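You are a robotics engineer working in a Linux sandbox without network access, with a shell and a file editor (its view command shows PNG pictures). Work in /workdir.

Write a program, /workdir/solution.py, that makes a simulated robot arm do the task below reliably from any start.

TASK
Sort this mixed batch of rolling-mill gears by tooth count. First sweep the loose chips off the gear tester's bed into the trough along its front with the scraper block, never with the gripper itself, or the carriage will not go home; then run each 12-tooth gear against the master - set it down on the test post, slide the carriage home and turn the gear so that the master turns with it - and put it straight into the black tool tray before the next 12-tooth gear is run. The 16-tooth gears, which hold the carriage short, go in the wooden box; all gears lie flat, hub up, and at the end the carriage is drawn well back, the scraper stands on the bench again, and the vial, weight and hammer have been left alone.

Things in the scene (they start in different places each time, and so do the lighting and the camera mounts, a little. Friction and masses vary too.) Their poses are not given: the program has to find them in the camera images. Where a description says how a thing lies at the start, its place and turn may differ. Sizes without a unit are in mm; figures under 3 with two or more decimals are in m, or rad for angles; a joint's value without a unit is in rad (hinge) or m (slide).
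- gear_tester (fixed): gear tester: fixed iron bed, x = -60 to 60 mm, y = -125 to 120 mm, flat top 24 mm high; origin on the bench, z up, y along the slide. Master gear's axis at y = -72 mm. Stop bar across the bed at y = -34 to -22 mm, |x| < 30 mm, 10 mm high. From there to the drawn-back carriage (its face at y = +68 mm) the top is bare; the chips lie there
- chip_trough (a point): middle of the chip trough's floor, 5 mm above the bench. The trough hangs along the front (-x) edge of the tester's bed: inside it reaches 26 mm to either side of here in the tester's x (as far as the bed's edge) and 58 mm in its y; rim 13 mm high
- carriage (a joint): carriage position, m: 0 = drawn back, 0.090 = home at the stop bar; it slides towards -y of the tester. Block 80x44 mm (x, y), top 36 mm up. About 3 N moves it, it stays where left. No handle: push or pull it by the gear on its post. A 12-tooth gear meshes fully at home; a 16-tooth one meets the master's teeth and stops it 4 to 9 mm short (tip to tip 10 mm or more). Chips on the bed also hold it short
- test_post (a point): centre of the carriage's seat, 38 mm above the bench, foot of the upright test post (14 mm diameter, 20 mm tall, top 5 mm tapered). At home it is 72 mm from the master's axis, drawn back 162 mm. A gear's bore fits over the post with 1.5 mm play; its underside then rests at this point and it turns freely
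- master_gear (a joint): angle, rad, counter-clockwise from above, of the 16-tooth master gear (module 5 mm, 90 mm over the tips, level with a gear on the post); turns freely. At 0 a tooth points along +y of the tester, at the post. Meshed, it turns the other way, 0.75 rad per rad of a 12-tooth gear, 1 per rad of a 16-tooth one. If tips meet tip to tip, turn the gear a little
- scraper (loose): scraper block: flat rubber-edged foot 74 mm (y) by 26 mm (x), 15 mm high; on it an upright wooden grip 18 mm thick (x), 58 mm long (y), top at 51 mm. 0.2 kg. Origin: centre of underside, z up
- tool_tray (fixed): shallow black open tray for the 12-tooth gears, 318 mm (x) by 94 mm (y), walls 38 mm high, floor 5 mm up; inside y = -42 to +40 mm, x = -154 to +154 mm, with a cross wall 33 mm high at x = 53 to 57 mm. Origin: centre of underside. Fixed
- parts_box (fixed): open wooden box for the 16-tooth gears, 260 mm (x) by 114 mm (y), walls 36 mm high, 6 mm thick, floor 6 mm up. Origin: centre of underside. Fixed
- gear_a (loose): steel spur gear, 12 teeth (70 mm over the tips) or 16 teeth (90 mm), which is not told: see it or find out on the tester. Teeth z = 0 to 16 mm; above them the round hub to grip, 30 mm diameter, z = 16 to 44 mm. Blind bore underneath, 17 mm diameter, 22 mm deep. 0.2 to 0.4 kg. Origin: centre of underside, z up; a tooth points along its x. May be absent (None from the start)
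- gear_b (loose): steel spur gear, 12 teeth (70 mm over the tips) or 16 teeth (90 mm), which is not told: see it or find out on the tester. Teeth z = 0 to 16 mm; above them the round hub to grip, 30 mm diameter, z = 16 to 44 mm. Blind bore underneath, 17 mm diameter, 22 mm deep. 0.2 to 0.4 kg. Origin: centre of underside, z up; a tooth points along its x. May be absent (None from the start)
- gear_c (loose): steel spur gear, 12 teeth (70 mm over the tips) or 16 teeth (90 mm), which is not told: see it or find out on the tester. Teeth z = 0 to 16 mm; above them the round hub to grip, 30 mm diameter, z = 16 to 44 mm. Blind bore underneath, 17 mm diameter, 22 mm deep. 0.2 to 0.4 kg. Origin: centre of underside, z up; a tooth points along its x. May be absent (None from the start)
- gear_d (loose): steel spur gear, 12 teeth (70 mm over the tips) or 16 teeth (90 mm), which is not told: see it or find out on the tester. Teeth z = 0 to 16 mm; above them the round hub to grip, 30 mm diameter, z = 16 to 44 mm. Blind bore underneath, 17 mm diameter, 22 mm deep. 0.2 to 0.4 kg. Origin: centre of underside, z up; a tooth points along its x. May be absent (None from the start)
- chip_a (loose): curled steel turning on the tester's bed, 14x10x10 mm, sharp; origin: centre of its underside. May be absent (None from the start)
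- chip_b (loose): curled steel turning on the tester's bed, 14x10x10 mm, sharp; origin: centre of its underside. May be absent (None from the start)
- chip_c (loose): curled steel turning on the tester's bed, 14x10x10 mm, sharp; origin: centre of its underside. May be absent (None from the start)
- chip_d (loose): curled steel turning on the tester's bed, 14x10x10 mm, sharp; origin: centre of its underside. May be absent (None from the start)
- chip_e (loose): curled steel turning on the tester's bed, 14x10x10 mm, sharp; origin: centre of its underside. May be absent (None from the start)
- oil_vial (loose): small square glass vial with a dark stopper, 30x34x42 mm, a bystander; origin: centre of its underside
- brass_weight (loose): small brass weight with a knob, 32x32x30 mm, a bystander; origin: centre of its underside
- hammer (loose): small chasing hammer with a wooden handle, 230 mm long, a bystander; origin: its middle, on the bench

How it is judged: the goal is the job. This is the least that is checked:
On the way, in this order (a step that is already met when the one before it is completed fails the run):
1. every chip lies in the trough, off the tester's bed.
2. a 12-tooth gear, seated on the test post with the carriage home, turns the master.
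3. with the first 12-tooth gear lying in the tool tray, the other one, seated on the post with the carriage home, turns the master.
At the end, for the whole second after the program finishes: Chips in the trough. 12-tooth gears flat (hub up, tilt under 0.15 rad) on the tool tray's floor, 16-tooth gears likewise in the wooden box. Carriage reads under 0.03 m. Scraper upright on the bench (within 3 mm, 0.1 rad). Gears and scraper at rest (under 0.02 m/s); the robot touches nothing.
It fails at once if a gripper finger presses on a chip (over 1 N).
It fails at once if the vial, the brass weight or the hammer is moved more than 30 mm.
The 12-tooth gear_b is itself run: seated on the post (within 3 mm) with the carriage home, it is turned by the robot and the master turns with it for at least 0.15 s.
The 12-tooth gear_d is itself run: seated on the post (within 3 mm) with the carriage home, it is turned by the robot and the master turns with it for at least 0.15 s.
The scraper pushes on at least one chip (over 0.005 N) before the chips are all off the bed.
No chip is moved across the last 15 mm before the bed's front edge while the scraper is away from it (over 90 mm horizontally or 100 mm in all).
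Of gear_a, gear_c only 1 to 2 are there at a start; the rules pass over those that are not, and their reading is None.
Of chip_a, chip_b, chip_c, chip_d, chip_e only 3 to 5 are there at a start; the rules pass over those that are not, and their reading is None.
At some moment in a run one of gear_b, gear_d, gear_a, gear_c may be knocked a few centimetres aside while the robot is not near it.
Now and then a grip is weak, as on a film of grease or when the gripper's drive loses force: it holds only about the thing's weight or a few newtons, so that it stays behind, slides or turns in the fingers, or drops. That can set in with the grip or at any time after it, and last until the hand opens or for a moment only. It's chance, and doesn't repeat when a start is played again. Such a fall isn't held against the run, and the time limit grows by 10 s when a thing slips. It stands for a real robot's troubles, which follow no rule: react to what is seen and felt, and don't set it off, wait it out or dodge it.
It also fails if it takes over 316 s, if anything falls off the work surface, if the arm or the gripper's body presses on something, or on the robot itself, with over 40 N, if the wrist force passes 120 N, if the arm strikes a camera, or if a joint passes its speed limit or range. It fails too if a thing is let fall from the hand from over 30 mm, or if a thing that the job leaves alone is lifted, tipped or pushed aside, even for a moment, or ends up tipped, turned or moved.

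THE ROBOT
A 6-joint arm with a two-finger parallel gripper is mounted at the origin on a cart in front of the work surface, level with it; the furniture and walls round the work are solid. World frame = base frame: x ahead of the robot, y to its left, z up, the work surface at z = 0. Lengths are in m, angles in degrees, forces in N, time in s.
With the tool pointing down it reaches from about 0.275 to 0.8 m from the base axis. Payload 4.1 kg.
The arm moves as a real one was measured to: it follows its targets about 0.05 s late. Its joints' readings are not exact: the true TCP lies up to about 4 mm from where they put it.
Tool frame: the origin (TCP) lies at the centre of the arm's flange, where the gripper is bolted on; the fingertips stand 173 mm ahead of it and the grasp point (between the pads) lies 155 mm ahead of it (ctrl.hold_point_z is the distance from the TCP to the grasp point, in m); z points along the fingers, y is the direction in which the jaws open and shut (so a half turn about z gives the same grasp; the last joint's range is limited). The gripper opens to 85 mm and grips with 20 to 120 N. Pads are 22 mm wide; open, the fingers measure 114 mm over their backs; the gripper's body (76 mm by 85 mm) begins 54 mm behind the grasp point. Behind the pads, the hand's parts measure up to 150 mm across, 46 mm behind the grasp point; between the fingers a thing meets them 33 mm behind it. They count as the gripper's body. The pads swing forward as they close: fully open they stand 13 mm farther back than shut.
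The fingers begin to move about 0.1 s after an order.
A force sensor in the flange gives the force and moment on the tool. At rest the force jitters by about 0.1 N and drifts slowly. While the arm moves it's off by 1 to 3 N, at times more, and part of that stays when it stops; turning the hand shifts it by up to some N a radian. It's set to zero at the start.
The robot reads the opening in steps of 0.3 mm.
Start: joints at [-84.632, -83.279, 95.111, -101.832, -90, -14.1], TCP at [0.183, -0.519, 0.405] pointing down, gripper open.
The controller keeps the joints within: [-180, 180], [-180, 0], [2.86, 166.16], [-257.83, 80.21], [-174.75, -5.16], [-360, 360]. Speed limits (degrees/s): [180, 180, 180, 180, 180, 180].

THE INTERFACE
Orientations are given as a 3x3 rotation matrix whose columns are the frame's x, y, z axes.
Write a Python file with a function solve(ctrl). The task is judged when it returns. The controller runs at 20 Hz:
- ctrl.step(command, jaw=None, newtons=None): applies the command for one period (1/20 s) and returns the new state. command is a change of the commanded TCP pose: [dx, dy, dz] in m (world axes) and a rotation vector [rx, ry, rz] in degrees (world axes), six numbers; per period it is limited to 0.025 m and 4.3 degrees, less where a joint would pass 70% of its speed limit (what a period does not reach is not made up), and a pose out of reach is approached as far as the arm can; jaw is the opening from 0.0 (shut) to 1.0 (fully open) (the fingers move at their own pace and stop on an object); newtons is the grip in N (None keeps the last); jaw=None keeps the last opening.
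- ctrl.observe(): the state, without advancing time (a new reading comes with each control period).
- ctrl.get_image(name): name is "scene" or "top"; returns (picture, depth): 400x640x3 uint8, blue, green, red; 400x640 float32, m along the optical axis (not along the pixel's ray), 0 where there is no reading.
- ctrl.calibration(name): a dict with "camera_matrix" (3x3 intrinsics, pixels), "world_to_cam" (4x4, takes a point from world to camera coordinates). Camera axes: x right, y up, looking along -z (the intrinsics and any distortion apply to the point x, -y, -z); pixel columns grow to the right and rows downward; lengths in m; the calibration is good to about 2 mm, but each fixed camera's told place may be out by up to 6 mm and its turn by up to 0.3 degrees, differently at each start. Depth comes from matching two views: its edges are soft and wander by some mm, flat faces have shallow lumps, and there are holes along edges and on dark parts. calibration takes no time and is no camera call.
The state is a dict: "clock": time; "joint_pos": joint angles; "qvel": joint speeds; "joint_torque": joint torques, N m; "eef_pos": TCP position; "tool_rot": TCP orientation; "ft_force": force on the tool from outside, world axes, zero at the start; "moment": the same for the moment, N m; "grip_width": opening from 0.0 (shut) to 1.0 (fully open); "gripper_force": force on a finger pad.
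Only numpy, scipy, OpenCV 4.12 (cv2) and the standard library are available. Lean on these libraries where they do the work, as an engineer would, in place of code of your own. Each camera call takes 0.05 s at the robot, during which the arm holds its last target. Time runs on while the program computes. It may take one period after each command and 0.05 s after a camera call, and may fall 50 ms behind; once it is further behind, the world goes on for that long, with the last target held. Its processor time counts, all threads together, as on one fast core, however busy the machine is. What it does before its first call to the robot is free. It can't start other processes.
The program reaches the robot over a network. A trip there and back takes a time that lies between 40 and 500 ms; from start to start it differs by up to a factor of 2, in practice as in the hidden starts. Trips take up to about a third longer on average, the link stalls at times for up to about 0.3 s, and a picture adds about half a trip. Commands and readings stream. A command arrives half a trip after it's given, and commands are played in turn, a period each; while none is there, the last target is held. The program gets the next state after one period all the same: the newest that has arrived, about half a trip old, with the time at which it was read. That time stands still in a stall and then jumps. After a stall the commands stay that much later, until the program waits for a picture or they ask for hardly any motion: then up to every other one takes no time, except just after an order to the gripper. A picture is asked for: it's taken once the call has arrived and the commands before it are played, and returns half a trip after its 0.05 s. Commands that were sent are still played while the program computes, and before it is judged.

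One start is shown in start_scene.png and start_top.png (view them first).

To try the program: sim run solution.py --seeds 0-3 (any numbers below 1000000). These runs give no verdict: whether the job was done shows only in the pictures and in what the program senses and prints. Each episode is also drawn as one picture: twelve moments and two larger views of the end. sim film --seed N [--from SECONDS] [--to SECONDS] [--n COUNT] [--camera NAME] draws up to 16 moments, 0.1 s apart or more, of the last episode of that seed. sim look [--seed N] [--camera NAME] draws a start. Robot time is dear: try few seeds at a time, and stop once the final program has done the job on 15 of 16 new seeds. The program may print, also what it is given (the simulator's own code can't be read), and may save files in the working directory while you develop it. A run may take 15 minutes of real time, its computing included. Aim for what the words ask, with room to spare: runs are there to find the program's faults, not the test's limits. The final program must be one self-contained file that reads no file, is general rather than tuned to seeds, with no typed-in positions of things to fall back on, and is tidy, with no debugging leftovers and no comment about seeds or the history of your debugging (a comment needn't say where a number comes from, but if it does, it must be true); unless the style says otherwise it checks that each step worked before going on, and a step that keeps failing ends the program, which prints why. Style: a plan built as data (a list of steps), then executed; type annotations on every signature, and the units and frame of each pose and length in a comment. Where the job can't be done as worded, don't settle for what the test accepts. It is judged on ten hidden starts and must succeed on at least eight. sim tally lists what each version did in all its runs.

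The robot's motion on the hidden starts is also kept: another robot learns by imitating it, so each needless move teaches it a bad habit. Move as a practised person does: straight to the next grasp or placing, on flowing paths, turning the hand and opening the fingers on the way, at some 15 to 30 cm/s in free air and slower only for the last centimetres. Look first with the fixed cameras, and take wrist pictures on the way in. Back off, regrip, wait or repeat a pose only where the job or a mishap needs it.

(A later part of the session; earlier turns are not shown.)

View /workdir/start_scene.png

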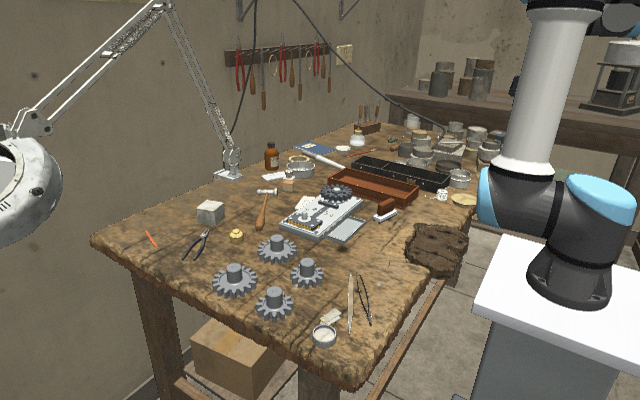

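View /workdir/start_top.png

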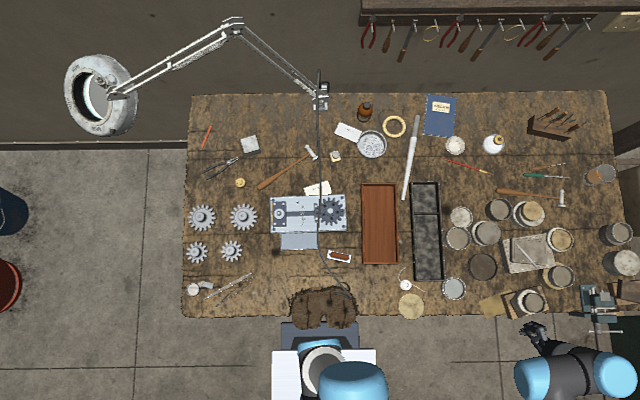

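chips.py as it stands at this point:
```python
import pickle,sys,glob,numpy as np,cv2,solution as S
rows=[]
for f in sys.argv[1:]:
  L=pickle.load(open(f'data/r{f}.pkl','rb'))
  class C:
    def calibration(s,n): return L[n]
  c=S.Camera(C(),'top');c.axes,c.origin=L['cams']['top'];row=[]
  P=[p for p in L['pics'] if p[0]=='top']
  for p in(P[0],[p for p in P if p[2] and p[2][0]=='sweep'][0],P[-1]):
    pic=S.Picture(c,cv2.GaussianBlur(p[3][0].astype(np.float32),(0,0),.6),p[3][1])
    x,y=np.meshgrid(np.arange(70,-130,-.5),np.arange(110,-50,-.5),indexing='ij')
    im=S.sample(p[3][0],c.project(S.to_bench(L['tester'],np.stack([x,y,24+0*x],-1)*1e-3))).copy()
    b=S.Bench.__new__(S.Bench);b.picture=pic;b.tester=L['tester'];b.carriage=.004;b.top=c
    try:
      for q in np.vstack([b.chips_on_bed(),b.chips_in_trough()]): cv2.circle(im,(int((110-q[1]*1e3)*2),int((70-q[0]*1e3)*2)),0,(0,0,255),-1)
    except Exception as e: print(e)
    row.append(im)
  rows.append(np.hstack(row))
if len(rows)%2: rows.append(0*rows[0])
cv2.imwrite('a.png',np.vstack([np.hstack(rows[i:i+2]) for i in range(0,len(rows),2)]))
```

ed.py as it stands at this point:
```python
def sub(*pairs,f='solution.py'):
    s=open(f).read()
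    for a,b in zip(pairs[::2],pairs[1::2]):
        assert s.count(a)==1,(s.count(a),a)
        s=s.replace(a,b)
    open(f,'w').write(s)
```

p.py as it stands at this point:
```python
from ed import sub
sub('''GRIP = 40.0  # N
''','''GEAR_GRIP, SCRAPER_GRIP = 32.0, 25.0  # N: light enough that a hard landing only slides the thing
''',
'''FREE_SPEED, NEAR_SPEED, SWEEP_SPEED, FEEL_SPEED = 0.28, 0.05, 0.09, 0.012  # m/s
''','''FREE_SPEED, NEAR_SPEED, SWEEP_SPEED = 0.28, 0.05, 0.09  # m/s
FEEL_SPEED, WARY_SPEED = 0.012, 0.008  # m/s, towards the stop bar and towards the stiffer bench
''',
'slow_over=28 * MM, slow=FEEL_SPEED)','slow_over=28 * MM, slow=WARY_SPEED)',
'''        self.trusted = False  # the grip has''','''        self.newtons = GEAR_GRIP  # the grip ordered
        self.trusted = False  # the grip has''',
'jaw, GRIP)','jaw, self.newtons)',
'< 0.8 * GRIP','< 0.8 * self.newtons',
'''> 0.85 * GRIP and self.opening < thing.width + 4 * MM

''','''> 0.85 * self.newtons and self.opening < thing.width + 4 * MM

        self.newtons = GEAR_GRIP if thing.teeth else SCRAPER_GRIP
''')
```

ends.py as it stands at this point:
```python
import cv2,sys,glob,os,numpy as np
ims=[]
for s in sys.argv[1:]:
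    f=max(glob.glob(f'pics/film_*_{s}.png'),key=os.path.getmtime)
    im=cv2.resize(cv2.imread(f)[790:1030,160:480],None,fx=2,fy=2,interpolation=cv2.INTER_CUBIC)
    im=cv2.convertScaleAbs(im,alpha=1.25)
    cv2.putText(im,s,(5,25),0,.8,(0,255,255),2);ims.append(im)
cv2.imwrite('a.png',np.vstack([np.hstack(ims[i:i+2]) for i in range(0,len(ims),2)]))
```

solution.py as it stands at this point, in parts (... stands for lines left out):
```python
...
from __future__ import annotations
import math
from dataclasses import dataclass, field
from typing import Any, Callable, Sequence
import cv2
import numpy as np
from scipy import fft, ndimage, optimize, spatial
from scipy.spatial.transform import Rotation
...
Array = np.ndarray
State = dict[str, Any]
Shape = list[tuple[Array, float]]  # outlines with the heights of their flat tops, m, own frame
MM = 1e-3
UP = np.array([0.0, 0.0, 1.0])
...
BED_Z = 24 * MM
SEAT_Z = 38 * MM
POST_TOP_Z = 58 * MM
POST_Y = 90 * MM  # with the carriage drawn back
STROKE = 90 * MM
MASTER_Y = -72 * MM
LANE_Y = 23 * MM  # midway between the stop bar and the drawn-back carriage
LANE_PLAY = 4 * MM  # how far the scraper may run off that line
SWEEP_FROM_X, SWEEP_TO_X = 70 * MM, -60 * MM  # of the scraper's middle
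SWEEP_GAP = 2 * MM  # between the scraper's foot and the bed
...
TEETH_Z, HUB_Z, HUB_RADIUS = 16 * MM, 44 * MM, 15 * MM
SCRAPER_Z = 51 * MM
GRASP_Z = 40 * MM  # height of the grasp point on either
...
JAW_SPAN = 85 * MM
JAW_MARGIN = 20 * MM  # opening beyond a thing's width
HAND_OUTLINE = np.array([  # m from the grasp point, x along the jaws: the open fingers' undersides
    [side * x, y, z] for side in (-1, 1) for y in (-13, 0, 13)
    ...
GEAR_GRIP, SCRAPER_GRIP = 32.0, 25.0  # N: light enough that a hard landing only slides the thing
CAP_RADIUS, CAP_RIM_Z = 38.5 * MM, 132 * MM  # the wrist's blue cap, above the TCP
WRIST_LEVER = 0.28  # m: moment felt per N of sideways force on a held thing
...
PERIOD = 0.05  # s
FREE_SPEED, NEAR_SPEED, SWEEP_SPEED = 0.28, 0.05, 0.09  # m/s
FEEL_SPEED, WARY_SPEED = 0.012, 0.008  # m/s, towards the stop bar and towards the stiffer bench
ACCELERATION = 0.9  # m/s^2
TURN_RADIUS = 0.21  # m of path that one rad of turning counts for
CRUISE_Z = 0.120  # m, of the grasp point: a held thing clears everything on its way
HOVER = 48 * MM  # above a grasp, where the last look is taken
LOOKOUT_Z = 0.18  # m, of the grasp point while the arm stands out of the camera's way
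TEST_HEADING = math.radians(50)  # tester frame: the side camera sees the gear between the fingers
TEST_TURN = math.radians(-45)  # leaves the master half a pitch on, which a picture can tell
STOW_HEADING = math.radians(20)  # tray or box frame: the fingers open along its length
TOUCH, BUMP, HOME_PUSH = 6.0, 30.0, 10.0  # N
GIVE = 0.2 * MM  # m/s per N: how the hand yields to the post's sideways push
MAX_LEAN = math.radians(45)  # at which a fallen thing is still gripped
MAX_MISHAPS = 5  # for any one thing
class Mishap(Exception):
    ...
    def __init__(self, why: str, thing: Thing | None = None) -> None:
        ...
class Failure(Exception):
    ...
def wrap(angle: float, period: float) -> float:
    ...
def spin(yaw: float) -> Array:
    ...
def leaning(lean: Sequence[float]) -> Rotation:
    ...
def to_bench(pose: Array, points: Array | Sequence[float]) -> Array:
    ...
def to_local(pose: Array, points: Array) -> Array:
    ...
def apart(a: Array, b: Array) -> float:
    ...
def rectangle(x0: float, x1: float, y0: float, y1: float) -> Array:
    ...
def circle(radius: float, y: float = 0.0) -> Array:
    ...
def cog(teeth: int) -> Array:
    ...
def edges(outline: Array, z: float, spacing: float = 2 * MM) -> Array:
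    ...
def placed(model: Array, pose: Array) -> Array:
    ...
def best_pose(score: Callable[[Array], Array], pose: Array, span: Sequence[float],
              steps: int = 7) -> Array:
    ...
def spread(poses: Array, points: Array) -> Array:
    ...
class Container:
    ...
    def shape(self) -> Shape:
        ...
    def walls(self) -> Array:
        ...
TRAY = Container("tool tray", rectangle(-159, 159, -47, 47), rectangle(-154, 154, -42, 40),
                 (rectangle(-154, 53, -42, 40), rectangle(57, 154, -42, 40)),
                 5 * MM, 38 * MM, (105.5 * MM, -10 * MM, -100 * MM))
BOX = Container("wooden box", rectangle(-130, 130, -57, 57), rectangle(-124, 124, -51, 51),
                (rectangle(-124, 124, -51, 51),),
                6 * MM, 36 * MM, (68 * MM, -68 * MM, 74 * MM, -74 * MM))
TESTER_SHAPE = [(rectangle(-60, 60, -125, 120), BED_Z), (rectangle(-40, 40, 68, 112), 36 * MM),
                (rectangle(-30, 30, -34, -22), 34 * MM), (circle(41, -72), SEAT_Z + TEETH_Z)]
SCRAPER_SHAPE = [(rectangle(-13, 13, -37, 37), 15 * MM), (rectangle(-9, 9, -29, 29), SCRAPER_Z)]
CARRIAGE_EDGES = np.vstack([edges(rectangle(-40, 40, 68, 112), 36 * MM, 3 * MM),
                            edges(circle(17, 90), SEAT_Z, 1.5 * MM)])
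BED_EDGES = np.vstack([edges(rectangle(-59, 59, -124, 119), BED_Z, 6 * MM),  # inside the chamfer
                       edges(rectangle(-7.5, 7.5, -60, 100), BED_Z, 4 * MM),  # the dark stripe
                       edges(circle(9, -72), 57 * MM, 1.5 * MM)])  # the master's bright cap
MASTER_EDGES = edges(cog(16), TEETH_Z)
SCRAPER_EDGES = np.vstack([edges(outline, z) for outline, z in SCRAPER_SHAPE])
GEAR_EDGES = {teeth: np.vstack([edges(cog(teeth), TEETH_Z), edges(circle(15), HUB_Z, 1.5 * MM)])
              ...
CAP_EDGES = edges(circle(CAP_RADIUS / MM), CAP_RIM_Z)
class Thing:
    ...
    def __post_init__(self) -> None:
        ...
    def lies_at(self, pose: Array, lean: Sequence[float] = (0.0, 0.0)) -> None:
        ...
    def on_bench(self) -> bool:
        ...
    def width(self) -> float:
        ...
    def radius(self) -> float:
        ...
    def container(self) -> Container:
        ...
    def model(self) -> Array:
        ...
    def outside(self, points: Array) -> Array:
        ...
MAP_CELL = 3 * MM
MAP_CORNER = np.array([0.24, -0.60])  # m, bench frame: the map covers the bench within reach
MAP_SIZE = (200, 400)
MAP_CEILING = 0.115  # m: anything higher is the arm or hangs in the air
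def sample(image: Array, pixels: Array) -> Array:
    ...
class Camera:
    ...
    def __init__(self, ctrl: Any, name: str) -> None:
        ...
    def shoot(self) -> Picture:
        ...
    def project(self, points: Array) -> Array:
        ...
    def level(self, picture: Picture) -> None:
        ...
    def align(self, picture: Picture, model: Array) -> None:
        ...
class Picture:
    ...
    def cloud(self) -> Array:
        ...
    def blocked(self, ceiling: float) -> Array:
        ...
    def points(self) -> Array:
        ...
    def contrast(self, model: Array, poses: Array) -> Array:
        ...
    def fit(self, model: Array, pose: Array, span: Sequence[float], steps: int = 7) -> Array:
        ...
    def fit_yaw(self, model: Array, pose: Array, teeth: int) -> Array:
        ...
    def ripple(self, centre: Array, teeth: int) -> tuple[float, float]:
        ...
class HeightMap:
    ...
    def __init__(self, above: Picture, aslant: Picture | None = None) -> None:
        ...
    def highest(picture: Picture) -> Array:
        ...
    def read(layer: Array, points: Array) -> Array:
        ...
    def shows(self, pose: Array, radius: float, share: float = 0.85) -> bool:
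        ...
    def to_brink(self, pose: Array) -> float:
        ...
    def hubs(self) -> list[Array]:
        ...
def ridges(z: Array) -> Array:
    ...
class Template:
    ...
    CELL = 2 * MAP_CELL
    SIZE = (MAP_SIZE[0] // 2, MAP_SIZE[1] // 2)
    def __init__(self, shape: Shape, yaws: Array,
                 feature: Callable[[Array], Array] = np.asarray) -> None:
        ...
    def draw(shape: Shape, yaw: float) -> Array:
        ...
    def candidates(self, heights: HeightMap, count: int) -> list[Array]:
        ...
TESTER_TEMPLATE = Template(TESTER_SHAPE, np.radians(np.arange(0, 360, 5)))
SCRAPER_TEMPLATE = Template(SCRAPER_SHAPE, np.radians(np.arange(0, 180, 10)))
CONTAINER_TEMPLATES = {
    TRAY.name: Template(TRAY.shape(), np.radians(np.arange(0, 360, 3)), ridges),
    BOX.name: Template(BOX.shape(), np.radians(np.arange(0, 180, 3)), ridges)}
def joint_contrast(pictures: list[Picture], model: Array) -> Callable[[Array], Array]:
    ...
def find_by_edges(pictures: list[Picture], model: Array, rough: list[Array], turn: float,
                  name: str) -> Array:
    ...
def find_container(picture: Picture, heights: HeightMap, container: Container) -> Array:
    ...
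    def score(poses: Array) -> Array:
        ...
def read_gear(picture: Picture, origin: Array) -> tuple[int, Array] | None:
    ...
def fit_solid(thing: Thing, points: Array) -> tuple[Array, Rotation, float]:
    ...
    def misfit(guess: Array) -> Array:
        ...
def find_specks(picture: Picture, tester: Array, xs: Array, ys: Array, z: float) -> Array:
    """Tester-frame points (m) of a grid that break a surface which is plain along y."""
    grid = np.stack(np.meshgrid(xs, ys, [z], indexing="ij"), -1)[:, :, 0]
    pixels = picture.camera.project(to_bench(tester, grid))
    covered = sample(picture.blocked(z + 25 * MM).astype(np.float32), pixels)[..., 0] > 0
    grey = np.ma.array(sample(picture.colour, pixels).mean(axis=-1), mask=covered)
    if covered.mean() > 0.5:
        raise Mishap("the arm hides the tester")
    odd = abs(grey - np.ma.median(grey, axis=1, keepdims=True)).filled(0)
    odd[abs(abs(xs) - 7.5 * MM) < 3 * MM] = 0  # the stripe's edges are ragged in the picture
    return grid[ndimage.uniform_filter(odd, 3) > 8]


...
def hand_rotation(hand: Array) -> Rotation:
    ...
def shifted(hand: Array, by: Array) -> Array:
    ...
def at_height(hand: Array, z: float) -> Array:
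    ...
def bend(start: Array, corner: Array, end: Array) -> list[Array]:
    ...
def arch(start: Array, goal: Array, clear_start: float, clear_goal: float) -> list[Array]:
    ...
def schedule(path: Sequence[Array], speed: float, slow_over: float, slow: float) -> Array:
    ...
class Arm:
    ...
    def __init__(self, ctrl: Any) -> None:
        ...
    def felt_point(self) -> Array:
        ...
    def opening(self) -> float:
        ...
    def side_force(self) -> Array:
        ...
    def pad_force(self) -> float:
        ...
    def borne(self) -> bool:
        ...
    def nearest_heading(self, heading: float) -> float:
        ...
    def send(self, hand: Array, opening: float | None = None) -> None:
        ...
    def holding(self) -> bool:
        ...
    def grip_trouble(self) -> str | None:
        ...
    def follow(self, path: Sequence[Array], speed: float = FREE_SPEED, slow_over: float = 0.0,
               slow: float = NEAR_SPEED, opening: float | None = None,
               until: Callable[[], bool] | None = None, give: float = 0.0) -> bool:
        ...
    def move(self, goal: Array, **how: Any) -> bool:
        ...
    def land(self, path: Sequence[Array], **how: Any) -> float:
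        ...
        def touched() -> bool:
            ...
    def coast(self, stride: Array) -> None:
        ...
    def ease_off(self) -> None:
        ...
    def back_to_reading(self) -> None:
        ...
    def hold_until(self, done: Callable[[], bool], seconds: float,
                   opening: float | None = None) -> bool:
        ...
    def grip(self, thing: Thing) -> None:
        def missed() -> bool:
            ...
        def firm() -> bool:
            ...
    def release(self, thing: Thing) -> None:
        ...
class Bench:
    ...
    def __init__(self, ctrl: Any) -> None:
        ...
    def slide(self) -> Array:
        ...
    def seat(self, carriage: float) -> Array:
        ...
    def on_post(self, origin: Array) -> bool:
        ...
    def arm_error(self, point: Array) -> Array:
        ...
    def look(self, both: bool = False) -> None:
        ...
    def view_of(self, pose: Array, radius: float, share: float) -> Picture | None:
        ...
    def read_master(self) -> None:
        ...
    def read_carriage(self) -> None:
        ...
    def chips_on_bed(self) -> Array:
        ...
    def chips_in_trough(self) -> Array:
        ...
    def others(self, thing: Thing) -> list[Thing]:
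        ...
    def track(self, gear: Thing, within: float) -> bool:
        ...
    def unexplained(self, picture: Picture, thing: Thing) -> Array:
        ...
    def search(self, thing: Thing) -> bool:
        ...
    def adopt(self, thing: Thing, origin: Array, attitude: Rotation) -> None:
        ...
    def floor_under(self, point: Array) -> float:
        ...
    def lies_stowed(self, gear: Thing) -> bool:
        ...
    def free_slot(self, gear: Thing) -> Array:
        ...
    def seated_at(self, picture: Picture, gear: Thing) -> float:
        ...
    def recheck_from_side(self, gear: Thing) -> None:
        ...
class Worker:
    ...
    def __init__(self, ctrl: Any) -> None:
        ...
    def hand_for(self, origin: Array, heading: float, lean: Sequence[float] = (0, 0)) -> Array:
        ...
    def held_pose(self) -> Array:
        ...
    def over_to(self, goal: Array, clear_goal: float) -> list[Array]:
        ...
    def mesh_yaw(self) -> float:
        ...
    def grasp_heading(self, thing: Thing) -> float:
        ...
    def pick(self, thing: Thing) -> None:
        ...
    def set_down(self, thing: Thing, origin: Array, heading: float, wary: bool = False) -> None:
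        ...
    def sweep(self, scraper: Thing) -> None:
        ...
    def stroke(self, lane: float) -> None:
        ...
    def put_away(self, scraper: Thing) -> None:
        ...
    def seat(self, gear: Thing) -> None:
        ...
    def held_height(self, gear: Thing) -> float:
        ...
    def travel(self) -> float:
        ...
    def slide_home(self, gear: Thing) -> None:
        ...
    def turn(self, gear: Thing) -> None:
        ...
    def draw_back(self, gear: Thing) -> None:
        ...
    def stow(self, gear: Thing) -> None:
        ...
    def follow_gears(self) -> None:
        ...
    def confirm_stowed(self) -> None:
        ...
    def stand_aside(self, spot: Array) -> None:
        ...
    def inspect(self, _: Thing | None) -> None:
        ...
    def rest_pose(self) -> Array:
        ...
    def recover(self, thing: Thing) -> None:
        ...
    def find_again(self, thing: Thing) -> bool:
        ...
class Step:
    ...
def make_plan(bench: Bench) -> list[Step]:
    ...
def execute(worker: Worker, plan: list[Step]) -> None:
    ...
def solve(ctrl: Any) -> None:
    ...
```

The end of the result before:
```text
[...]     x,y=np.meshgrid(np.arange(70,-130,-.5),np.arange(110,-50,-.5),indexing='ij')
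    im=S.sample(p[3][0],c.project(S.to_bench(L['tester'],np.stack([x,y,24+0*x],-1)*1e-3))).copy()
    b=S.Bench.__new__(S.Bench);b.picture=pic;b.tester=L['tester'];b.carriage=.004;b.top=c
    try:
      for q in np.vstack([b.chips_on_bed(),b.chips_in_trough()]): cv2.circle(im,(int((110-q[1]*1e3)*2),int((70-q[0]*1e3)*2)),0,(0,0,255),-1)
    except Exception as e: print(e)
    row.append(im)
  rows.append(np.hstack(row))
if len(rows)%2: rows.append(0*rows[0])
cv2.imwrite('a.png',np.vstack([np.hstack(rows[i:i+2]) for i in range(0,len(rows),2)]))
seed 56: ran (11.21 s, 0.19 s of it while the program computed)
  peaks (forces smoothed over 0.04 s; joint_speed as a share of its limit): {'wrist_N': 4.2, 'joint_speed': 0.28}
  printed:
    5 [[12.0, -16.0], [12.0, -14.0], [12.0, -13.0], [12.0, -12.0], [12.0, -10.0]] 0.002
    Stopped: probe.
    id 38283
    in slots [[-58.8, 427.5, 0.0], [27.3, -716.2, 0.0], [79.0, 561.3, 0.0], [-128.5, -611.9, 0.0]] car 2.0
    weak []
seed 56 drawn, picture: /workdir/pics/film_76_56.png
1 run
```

```bash
cd /workdir && python chips.py 38283 38283 && python -c "
import cv2;im=cv2.imread('a.png')[:,:960];cv2.imwrite('a.png',cv2.resize(im,None,fx=1.6,fy=1.6,interpolation=cv2.INTER_NEAREST))"
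```

View /workdir/a.png

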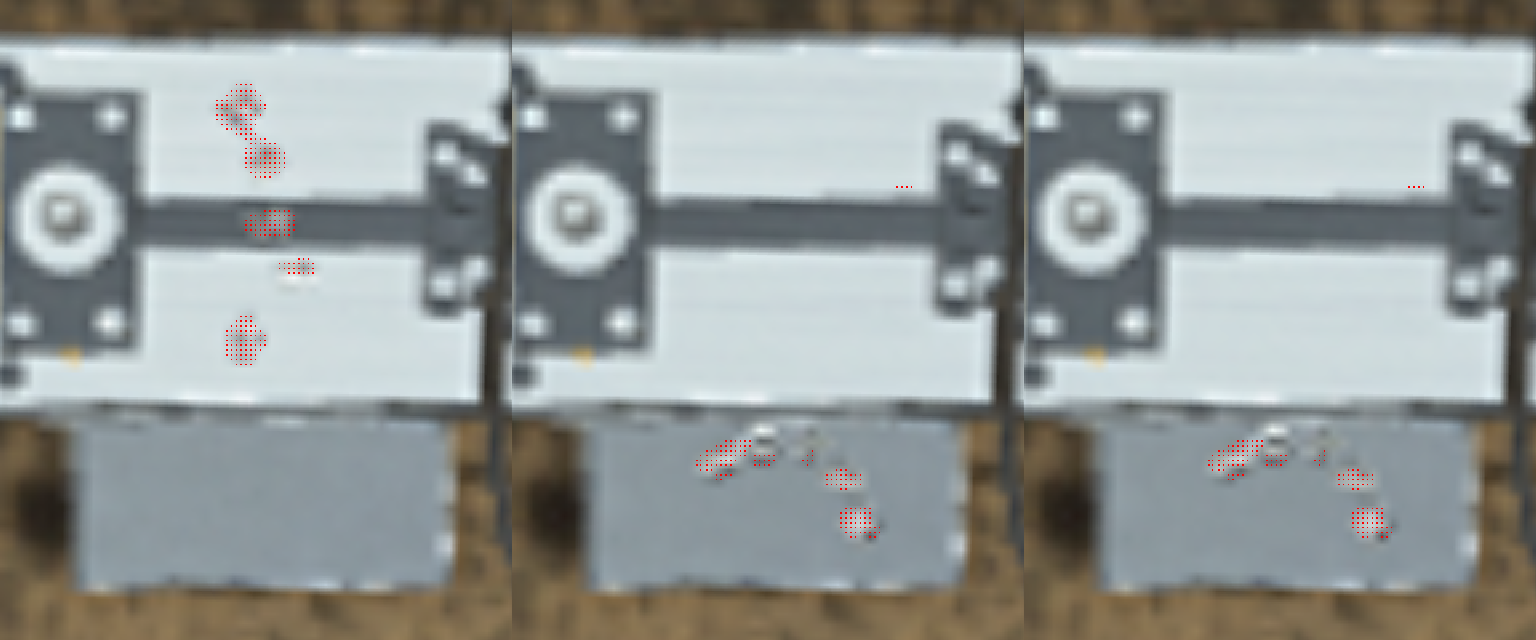

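```bash
cd /workdir && cat > off9.py <<'EOF'
import pickle,glob,numpy as np,cv2,solution as S
from scipy import ndimage
MM=1e-3
def odd(picture,tester,xs,ys,z):
    grid = np.stack(np.meshgrid(xs, ys, [z], indexing="ij"), -1)[:, :, 0]
    pixels = picture.camera.project(S.to_bench(tester, grid))
    covered = S.sample(picture.blocked(z + 25 * MM).astype(np.float32), pixels)[..., 0] > 0
    grey = np.ma.array(S.sample(picture.colour, pixels).mean(axis=-1), mask=covered)
    o = abs(grey - np.ma.median(grey, axis=1, keepdims=True)).filled(0)
    o[abs(abs(xs) - 7.5 * MM) < 3 * MM] = 0
    return ndimage.uniform_filter(o,3)
for f in glob.glob('data/r*.pkl'):
  try: L=pickle.load(open(f,'rb')); L['cams']; P=[p for p in L['pics'] if p[0]=='top']; sw=[p for p in P if p[2] and p[2][0]=='sweep'][-1]
  except Exception: continue
  class C:
    def calibration(s,n): return L[n]
  c=S.Camera(C(),'top');c.axes,c.origin=L['cams']['top'];out=[]
  for k,p in enumerate((P[0],sw)):
    pic=S.Picture(c,cv2.GaussianBlur(p[3][0].astype(np.float32),(0,0),.6),p[3][1])
    o=odd(pic,L['tester'],np.arange(-51,50,1.5)*MM,np.arange(-16,57,1.5)*MM,.024)
    e=ndimage.grey_opening(o,(3,3),mode='constant')
    if k==0:
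        lab,n=ndimage.label(o>8); out.append(sorted(int(v) for v in ndimage.maximum(e,lab,range(1,n+1))))
    else:
        t=odd(pic,L['tester'],np.arange(-105,-66,1.5)*MM,np.arange(-18,82,1.5)*MM,.01)
        out.append(('after',round(float(o.max()),1),round(float(e.max()),1),'trough',int(ndimage.grey_opening(t,(3,3),mode='constant').max())))
  print(f[5:-4],*out)
EOF
python off9.py
```

```text
r17410 [14, 14, 38, 53] ('after', 4.6, 3.6, 'trough', 18)
r47403 [6, 7, 13, 55] ('after', 6.4, 3.2, 'trough', 22)
r54338 [5, 12, 16, 27] ('after', 5.5, 3.5, 'trough', 32)
r40419 [17, 24, 29, 30] ('after', 5.2, 3.3, 'trough', 27)
r50644 [5, 8, 10, 10, 38] ('after', 4.9, 2.4, 'trough', 16)
r47291 [5, 5, 8, 10, 12, 19, 56] ('after', 7.5, 5.1, 'trough', 22)
r9761 [4, 12, 14, 21] ('after', 4.0, 3.0, 'trough', 14)
r15260 [7, 7, 9, 16, 16, 17, 35] ('after', 6.7, 4.9, 'trough', 33)
r44430 [16, 32, 49] ('after', 4.8, 2.9, 'trough', 24)
r28551 [6, 16, 22, 24, 49] ('after', 6.5, 3.7, 'trough', 16)
r42066 [5, 6, 7, 12, 21, 55] ('after', 3.7, 2.7, 'trough', 39)
r56126 [4, 13, 16, 25] ('after', 5.0, 2.8, 'trough', 16)
r38283 [13, 24, 31, 34] ('after', 8.7, 4.9, 'trough', 23)
r27483 [16, 22, 26] ('after', 2.0, 1.4, 'trough', 32)
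r48900 [5, 10, 58] ('after', 5.2, 3.0, 'trough', 22)
r29170 [7, 13, 14, 15] ('after', 6.9, 3.7, 'trough', 15)
r426 [17, 21, 22, 23] ('after', 2.7, 1.8, 'trough', 28)
r38366 [8, 8, 9, 16] ('after', 3.8, 3.2, 'trough', 41)
r45467 [16, 23, 31, 43] ('after', 3.8, 2.3, 'trough', 17)
r33962 [5, 6, 8, 11, 13, 33, 35] ('after', 7.5, 2.9, 'trough', 15)
r50142 [5, 6, 7, 7, 21, 30] ('after', 5.7, 2.9, 'trough', 32)
r55175 [6, 16, 18, 20, 37] ('after', 4.6, 2.7, 'trough', 30)
r45482 [5, 6, 12, 16, 24, 50] ('after', 6.2, 3.2, 'trough', 28)
r15378 [11, 22, 26] ('after', 2.5, 1.8, 'trough', 7)
r34354 [7, 9, 16, 34] ('after', 5.7, 3.4, 'trough', 27)
r39665 [6, 7, 8, 8, 23] ('after', 6.5, 2.7, 'trough', 16)
r52387 [6, 8, 9, 12, 47] ('after', 7.9, 4.3, 'trough', 36)
r6781 [5, 11, 33] ('after', 5.1, 3.5, 'trough', 14)
r11176 [5, 7, 8, 32] ('after', 5.7, 3.7, 'trough', 17)
r21850 [4, 7, 11, 18, 45] ('after', 6.3, 4.4, 'trough', 23)
r29196 [9, 11, 22] ('after', 5.3, 2.8, 'trough', 17)
r34654 [8, 8, 19, 30] ('after', 6.8, 2.8, 'trough', 22)
r35106 [5, 6, 11, 26, 30, 78] ('after', 6.6, 4.2, 'trough', 32)
```

```bash
cd /workdir && cat > off9.py <<'EOF'
import pickle,glob,numpy as np,cv2,solution as S
from scipy import ndimage
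MM=1e-3
def odd(picture,tester,xs,ys,z,ex,win):
    grid = np.stack(np.meshgrid(xs, ys, [z], indexing="ij"), -1)[:, :, 0]
    pixels = picture.camera.project(S.to_bench(tester, grid))
    covered = S.sample(picture.blocked(z + 25 * MM).astype(np.float32), pixels)[..., 0] > 0
    grey = np.ma.array(S.sample(picture.colour, pixels).mean(axis=-1), mask=covered)
    o = (grey - np.ma.median(grey, axis=1, keepdims=True)).filled(0)
    if win: o=o-ndimage.median_filter(o,(1,win),mode='mirror')
    o=abs(o)
    o[abs(abs(xs) - 7.5 * MM) < ex * MM] = 0
    return ndimage.uniform_filter(o,3)
D=[]
for f in glob.glob('data/r*.pkl'):
  try: L=pickle.load(open(f,'rb')); L['cams']; P=[p for p in L['pics'] if p[0]=='top']; sw=[p for p in P if p[2] and p[2][0]=='sweep'][-1]
  except Exception: continue
  class C:
    def calibration(s,n): return L[n]
  c=S.Camera(C(),'top');c.axes,c.origin=L['cams']['top']
  D.append((f,L['tester'],[S.Picture(c,cv2.GaussianBlur(p[3][0].astype(np.float32),(0,0),.6),p[3][1]) for p in(P[0],sw)]))
X,Y=np.arange(-51,50,1.5)*MM,np.arange(-16,57,1.5)*MM
for ex,win in((3,0),(4,0),(4.6,0),(3,27),(4,27),(4.6,27)):
    fa=[];ch=[];tr=[]
    for f,t,(a,b) in D:
        ref=odd(a,t,X,Y,.024,3,0);lab,n=ndimage.label(ref>9)
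        ch+=list(ndimage.maximum(odd(a,t,X,Y,.024,ex,win),lab,range(1,n+1)))
        fa.append(odd(b,t,X,Y,.024,ex,win).max())
        tr.append(odd(b,t,np.arange(-105,-66,1.5)*MM,np.arange(-18,82,1.5)*MM,.01,ex,win).max())
    print(ex,win,'false',np.sort(fa)[-6:].round(1),'chips',np.percentile(ch,[5,10,25,50]).round(1),np.mean(np.array(ch)>8).round(2),'trough',np.sort(tr)[:4].round(1))
EOF
python off9.py; python chips.py 15378 6781
```

View /workdir/a.png

```text
3 0 false [6.8 6.9 7.5 7.5 7.9 8.7] chips [10.  11.  13.5 21.6] 1.0 trough [13.9 21.9 22.1 22.2]
4 0 false [5.7 6.5 6.5 6.5 6.7 7.5] chips [ 9.9 10.7 13.5 21.6] 0.99 trough [13.9 21.9 22.1 22.2]
4.6 0 false [5.7 6.5 6.5 6.5 6.7 7.5] chips [ 9.9 10.5 13.1 20.9] 0.99 trough [13.9 21.9 22.1 22.2]
3 27 false [4.9 5.1 5.1 5.3 6.  6.1] chips [ 9.3 10.3 13.7 20.9] 0.99 trough [13.9 16.2 18.2 20.3]
4 27 false [4.1 4.3 4.4 4.7 4.8 5.1] chips [ 9.3 10.3 13.7 20.9] 0.98 trough [13.9 16.2 18.2 20.3]
4.6 27 false [4.1 4.3 4.4 4.7 4.8 5.1] chips [ 9.3 10.2 13.1 20.2] 0.98 trough [13.9 16.2 18.2 20.3]
```

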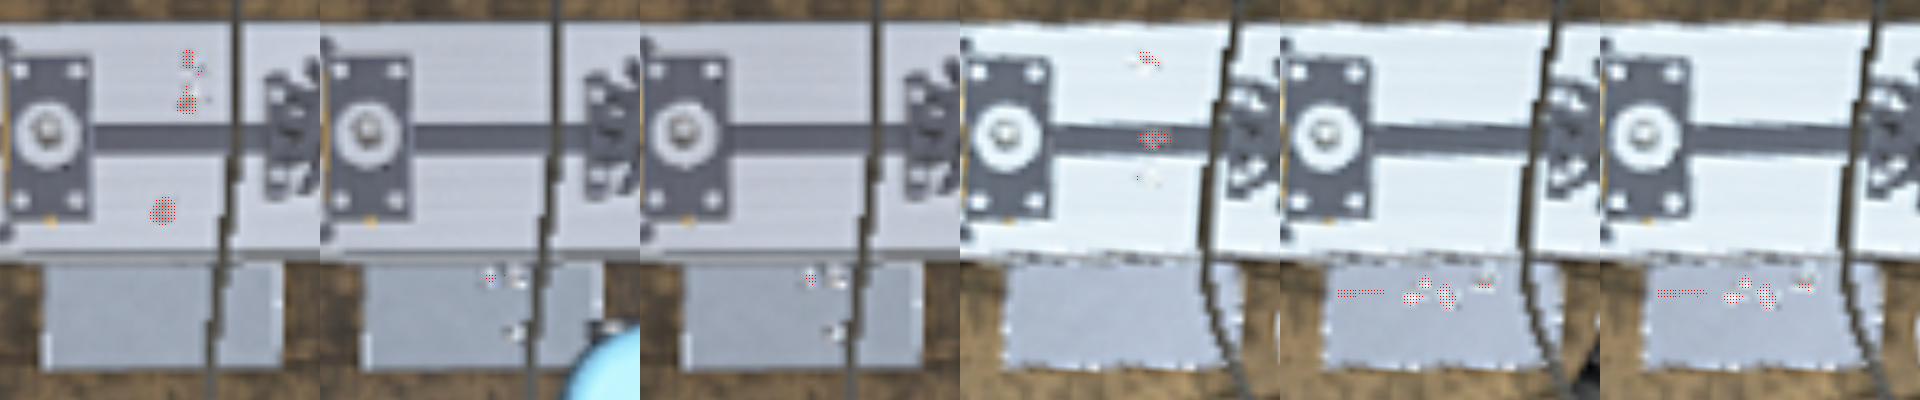

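```bash
cd /workdir && cat > p.py <<'EOF'
from ed import sub
sub('''    odd = abs(grey - np.ma.median(grey, axis=1, keepdims=True)).filled(0)
    odd[abs(abs(xs) - 7.5 * MM) < 3 * MM] = 0 ''','''    grey = (grey - np.ma.median(grey, axis=1, keepdims=True)).filled(0)
    odd = abs(grey - ndimage.median_filter(grey, (1, 27), mode="mirror"))  # chips are short
    odd[abs(abs(xs) - 7.5 * MM) < 4 * MM] = 0 ''')
EOF
python p.py; awk 'length>100{print FILENAME": "FNR}' solution.py; md5sum solution.py; sim run solution.py --seeds 56,60,61,62
```

```text
a7704e6d0e39fedfd5336c25b344c05b  solution.py
seed 56: ran (58.2 s, 0.78 s of it while the program computed)
  peaks (forces smoothed over 0.04 s; joint_speed as a share of its limit): {'wrist_N': 15.34, 'joint_speed': 0.28}
  printed:
    Done: bed swept, 12-tooth gears run, all gears sorted.
seed 60: ran (59.4 s, 0.88 s of it while the program computed)
  peaks (forces smoothed over 0.04 s; joint_speed as a share of its limit): {'wrist_N': 16.52, 'joint_speed': 0.29}
  printed:
    Done: bed swept, 12-tooth gears run, all gears sorted.
seed 61: ran (57.79 s, 0.88 s of it while the program computed)
  peaks (forces smoothed over 0.04 s; joint_speed as a share of its limit): {'wrist_N': 17.29, 'joint_speed': 0.36}
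  printed:
    Done: bed swept, 12-tooth gears run, all gears sorted.
seed 62: ran (49.28 s, 0.63 s of it while the program computed)
  peaks (forces smoothed over 0.04 s; joint_speed as a share of its limit): {'wrist_N': 16.61, 'joint_speed': 0.42}
  printed:
    Done: bed swept, 12-tooth gears run, all gears sorted.
seed 56 drawn, picture: /workdir/pics/film_80_56.png
seed 60 drawn, picture: /workdir/pics/film_80_60.png
seed 61 drawn, picture: /workdir/pics/film_80_61.png
seed 62 drawn, picture: /workdir/pics/film_80_62.png
4 run
```

```bash
cd /workdir && sim run solution.py --seeds 63-66 | grep -v drawn
```

```text
seed 63: ran (64.18 s, 1.12 s of it while the program computed)
  peaks (forces smoothed over 0.04 s; joint_speed as a share of its limit): {'wrist_N': 15.38, 'joint_speed': 0.37}
  printed:
    12-tooth gear 3: it slipped out of the fingers (during seat)
    Done: bed swept, 12-tooth gears run, all gears sorted.
seed 64: ran (59.16 s, 0.89 s of it while the program computed)
  peaks (forces smoothed over 0.04 s; joint_speed as a share of its limit): {'wrist_N': 16.54, 'joint_speed': 0.41}
  printed:
    Done: bed swept, 12-tooth gears run, all gears sorted.
seed 65: ran (57.27 s, 1.0 s of it while the program computed)
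  peaks (forces smoothed over 0.04 s; joint_speed as a share of its limit): {'wrist_N': 14.68, 'joint_speed': 0.4}
  printed:
    12-tooth gear 3: it slipped out of the fingers (during seat)
    Done: bed swept, 12-tooth gears run, all gears sorted.
seed 66: ran (57.98 s, 0.9 s of it while the program computed)
  peaks (forces smoothed over 0.04 s; joint_speed as a share of its limit): {'wrist_N': 14.05, 'joint_speed': 0.45}
  printed:
    Done: bed swept, 12-tooth gears run, all gears sorted.
4 run
```

```bash
cd /workdir && sim run solution.py --seeds 67-71 | grep -v drawn
```

```text
seed 67: ran (49.08 s, 0.38 s of it while the program computed)
  peaks (forces smoothed over 0.04 s; joint_speed as a share of its limit): {'wrist_N': 17.31, 'joint_speed': 0.27}
  printed:
    Done: bed swept, 12-tooth gears run, all gears sorted.
seed 68: ran (60.74 s, 0.65 s of it while the program computed)
  peaks (forces smoothed over 0.04 s; joint_speed as a share of its limit): {'wrist_N': 17.34, 'joint_speed': 0.4}
  printed:
    Done: bed swept, 12-tooth gears run, all gears sorted.
seed 69: ran (49.27 s, 0.29 s of it while the program computed)
  peaks (forces smoothed over 0.04 s; joint_speed as a share of its limit): {'wrist_N': 17.7, 'joint_speed': 0.27}
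  printed:
    Done: bed swept, 12-tooth gears run, all gears sorted.
seed 70: ran (50.18 s, 0.37 s of it while the program computed)
  peaks (forces smoothed over 0.04 s; joint_speed as a share of its limit): {'wrist_N': 14.27, 'joint_speed': 0.43}
  printed:
    Done: bed swept, 12-tooth gears run, all gears sorted.
seed 71: ran (61.6 s, 0.74 s of it while the program computed)
  peaks (forces smoothed over 0.04 s; joint_speed as a share of its limit): {'wrist_N': 60.99, 'joint_speed': 0.28}
  printed:
    16-tooth gear 2: the grip is weak (during stow)
    Done: bed swept, 12-tooth gears run, all gears sorted.
5 run
```

```bash
cd /workdir && sim run solution.py --seeds 72-75 | grep -v drawn; sed -i 's/fx=2,fy=2/fx=1.4,fy=1.4/; s/ims\[i:i+2\]) for i in range(0,len(ims),2)/ims[i:i+4]) for i in range(0,len(ims),4)/; s/790:1030,160:480/790:1030,150:490/' ends.py; python ends.py $(seq 60 75)
```

View /workdir/a.png

```text
seed 72: ran (67.59 s, 0.92 s of it while the program computed)
  peaks (forces smoothed over 0.04 s; joint_speed as a share of its limit): {'wrist_N': 14.9, 'joint_speed': 0.28}
  printed:
    12-tooth gear 3: the grip is weak (during seat)
    Done: bed swept, 12-tooth gears run, all gears sorted.
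seed 73: ran (49.98 s, 0.71 s of it while the program computed)
  peaks (forces smoothed over 0.04 s; joint_speed as a share of its limit): {'wrist_N': 16.19, 'joint_speed': 0.3}
  printed:
    Done: bed swept, 12-tooth gears run, all gears sorted.
seed 74: ran (56.53 s, 0.63 s of it while the program computed)
  peaks (forces smoothed over 0.04 s; joint_speed as a share of its limit): {'wrist_N': 23.78, 'joint_speed': 0.44}
  printed:
    16-tooth gear 1: the grip is weak (during stow)
    Done: bed swept, 12-tooth gears run, all gears sorted.
seed 75: ran (50.34 s, 0.61 s of it while the program computed)
  peaks (forces smoothed over 0.04 s; joint_speed as a share of its limit): {'wrist_N': 18.55, 'joint_speed': 0.45}
  printed:
    Done: bed swept, 12-tooth gears run, all gears sorted.
4 run
```

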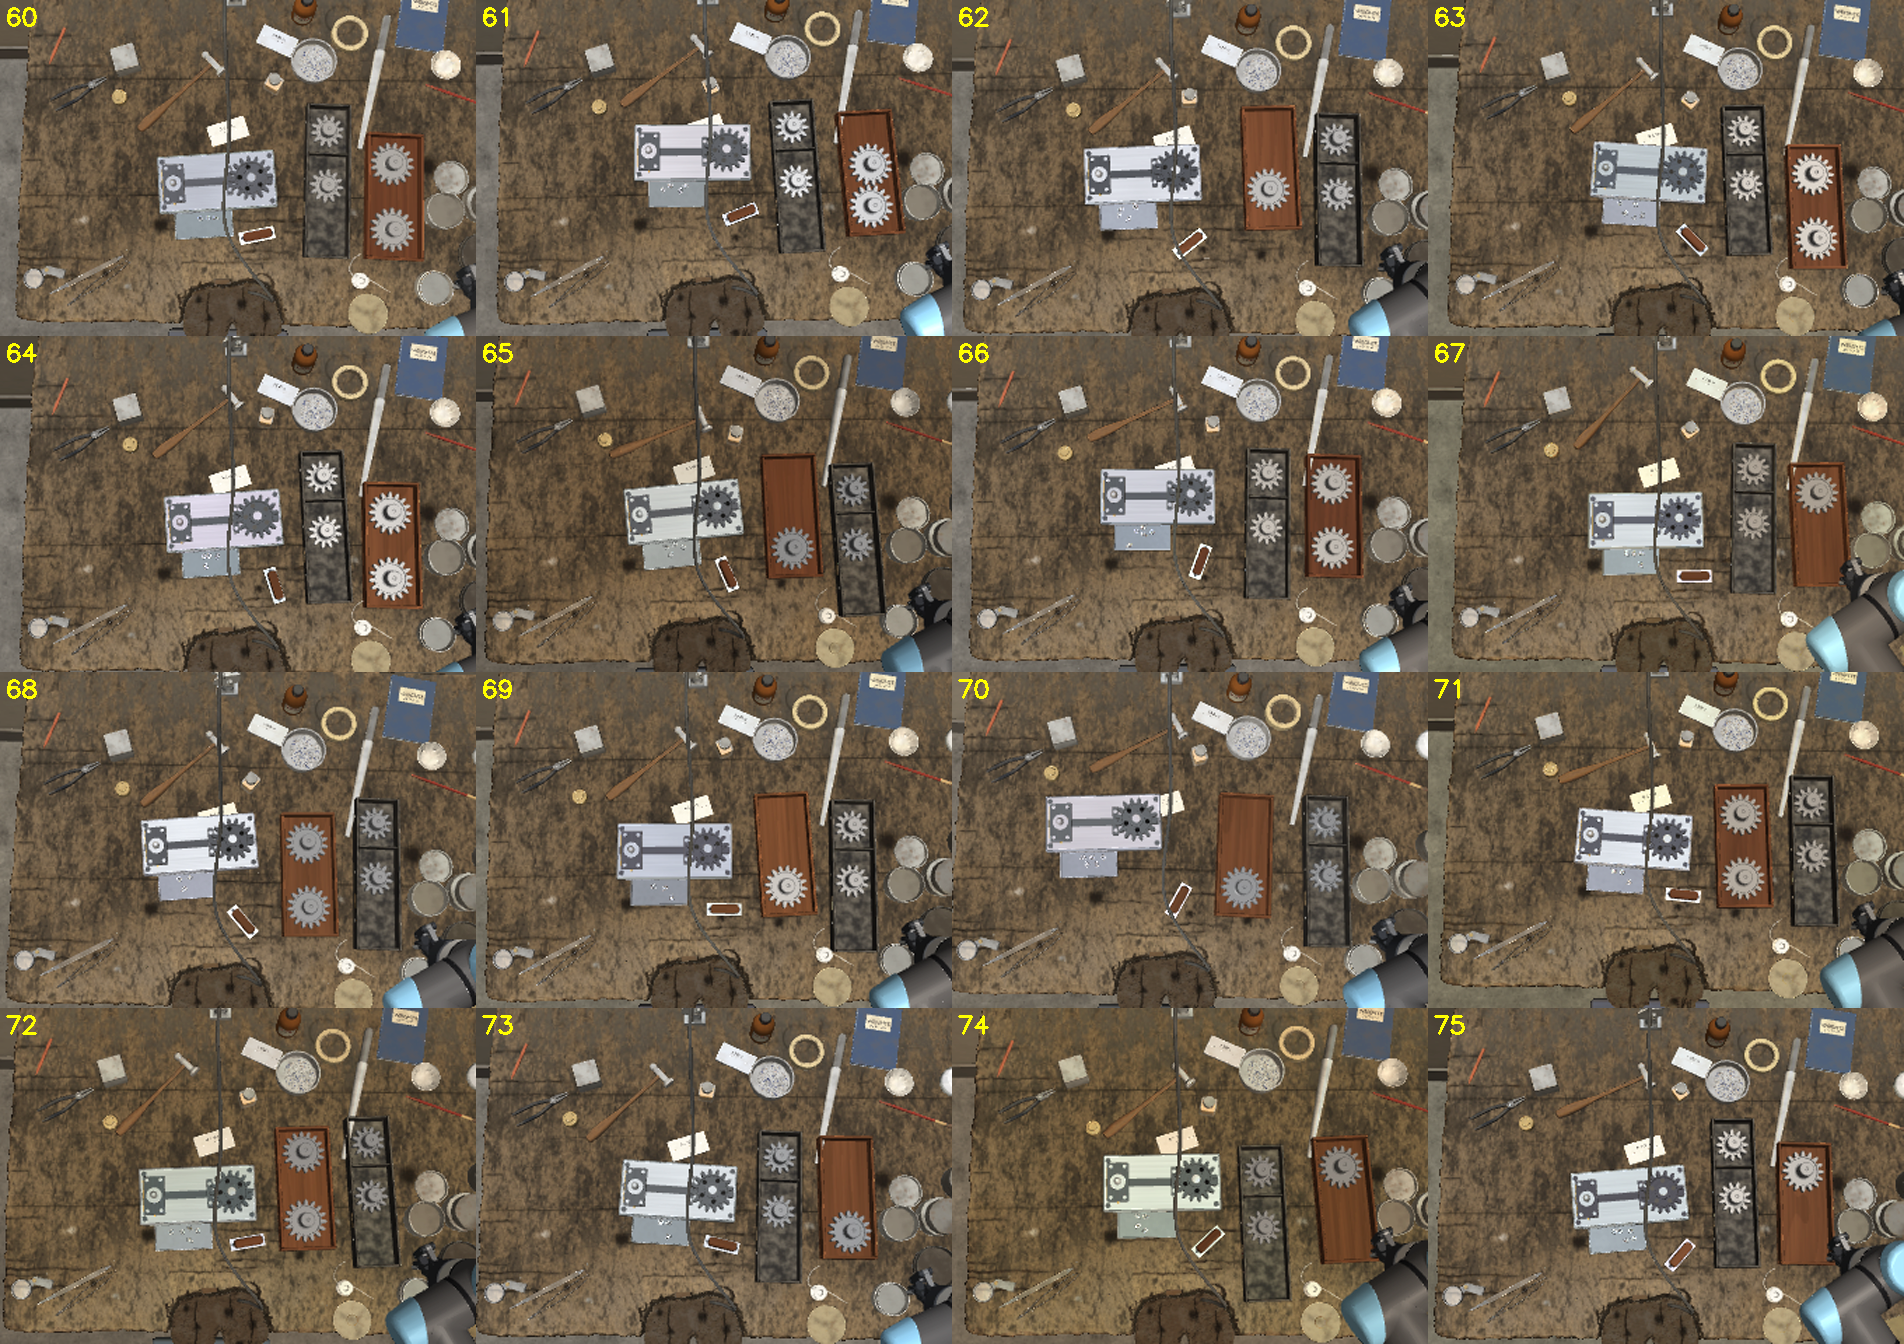

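```bash
cd /workdir && md5sum solution.py; sim tally | tail -12; grep -n -i -E "seed|debug|dbg|todo|open\(" solution.py
```

```text
a7704e6d0e39fedfd5336c25b344c05b  solution.py
version 7, dev.py: 4 runs, on seeds 9-12; peak wrist force 121 N, highest fall 32 mm, largest shift of a thing to be left alone 0 mm
version 8, dev.py: 8 runs, on seeds 20-27; peak wrist force 121 N, highest fall 6 mm, largest shift of a thing to be left alone 0 mm
version 9, dev.py: 8 runs, on seeds 22-25,28-31; peak wrist force 20 N, highest fall 4 mm, largest shift of a thing to be left alone 0 mm
version 10, dev.py: 2 runs, on seeds 32-33; peak wrist force 17 N, highest fall 4 mm, largest shift of a thing to be left alone 0 mm
version 11, dev.py: 3 runs, on seeds 34-36; peak wrist force 119 N, highest fall 46 mm, largest shift of a thing to be left alone 0 mm
version 12, solution.py: 4 runs, on seeds 40-43; peak wrist force 19 N, highest fall 4 mm, largest shift of a thing to be left alone 4 mm
version 13, dev.py: 1 runs, on seeds 42; peak wrist force 84 N, highest fall 4 mm, largest shift of a thing to be left alone 4 mm
version 14, t.py: 1 runs, on seeds 42; peak wrist force 120 N, highest fall 0 mm, largest shift of a thing to be left alone 0 mm
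version 15, dev.py: 2 runs, on seeds 44-45; peak wrist force 17 N, highest fall 4 mm, largest shift of a thing to be left alone 0 mm
version 16, solution.py: 12 runs, on seeds 46-57; peak wrist force 41 N, highest fall 5 mm, largest shift of a thing to be left alone 0 mm
version 17, dev.py: 1 runs, on seeds 56; peak wrist force 4 N, highest fall 3 mm, largest shift of a thing to be left alone 0 mm
version 18, solution.py as it stands: 17 runs, on seeds 56,60-75; peak wrist force 61 N, highest fall 5 mm, largest shift of a thing to be left alone 0 mm
```

```bash
cd /workdir && python - <<'EOF'
import pickle,numpy as np,cv2
L=pickle.load(open('data/r11176.pkl','rb'))
P=[p for p in L['pics'] if p[0]=='top'];ims=[]
for p in P[:12]:
    im=cv2.resize(p[3][0][125:275,165:365],None,fx=2.3,fy=2.3,interpolation=cv2.INTER_CUBIC)
    im=cv2.convertScaleAbs(im,alpha=1.3)
    cv2.putText(im,f"{p[1]['clock']:.1f} {p[2]}",(5,18),0,.5,(0,255,255),1);ims.append(im)
cv2.imwrite('a.png',np.vstack([np.hstack(ims[i:i+4]) for i in range(0,12,4)]))
EOF
```

View /workdir/a.png

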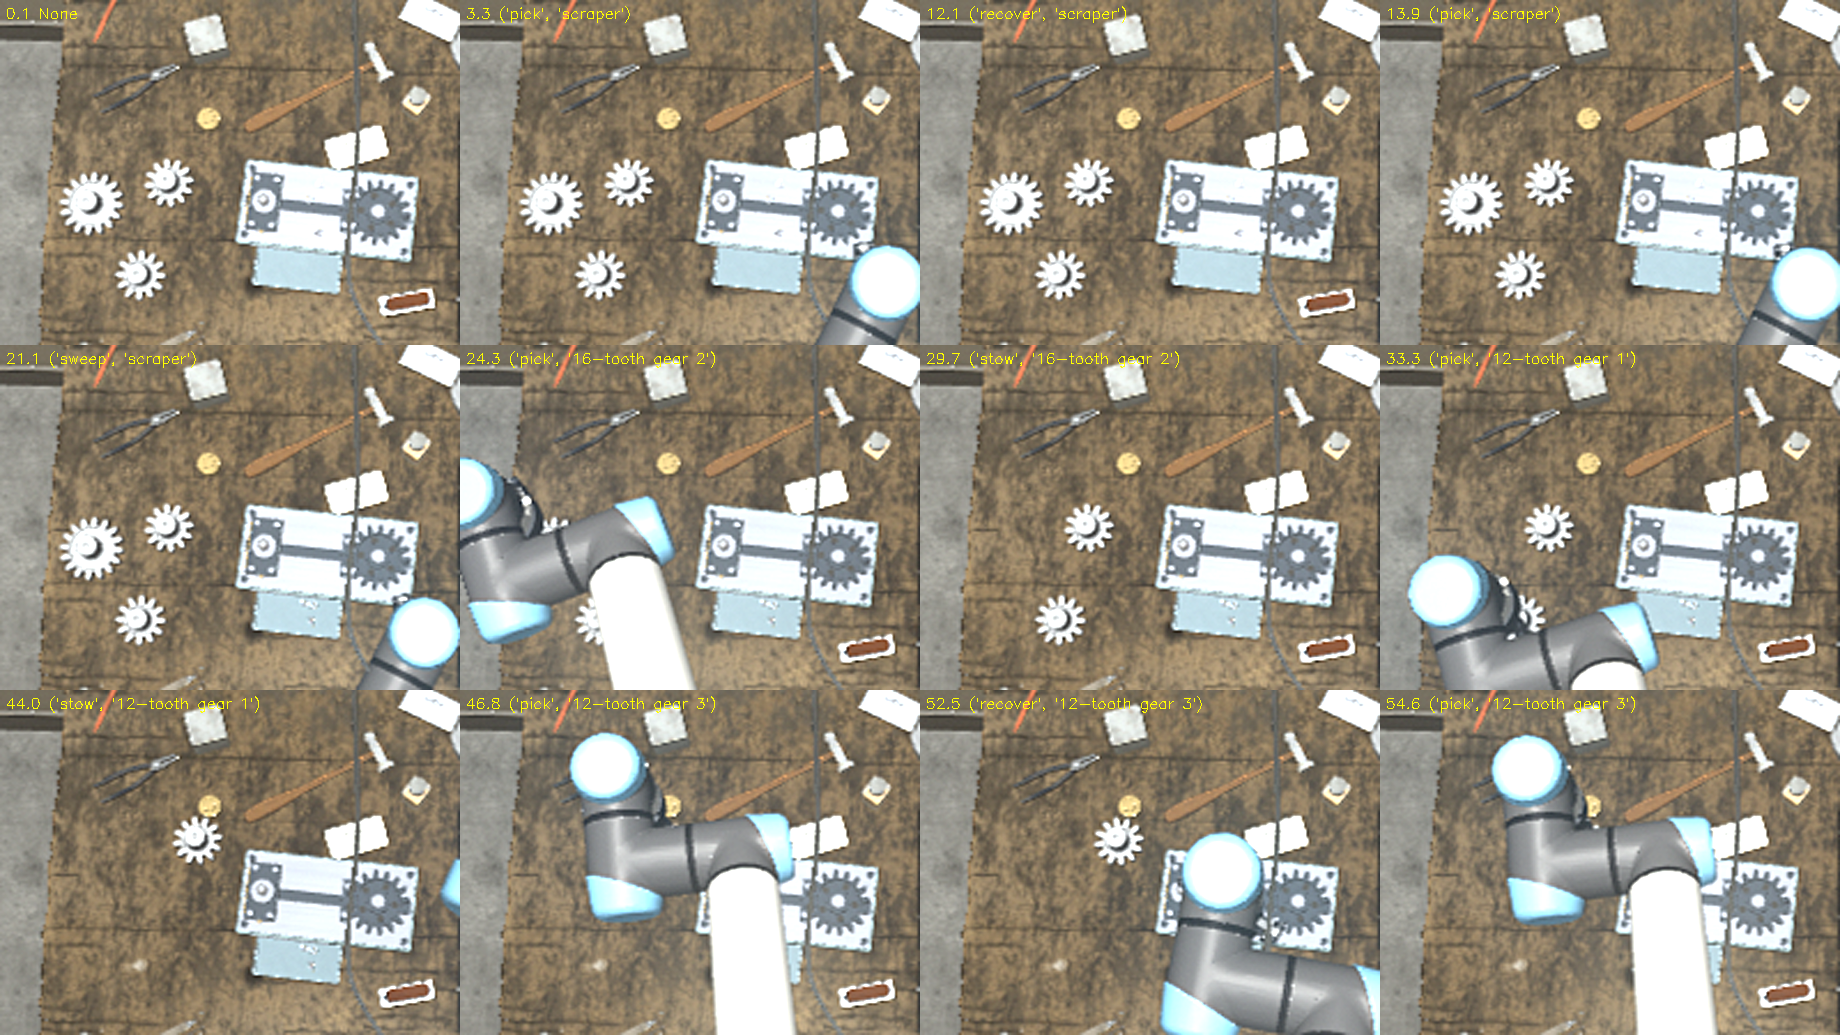

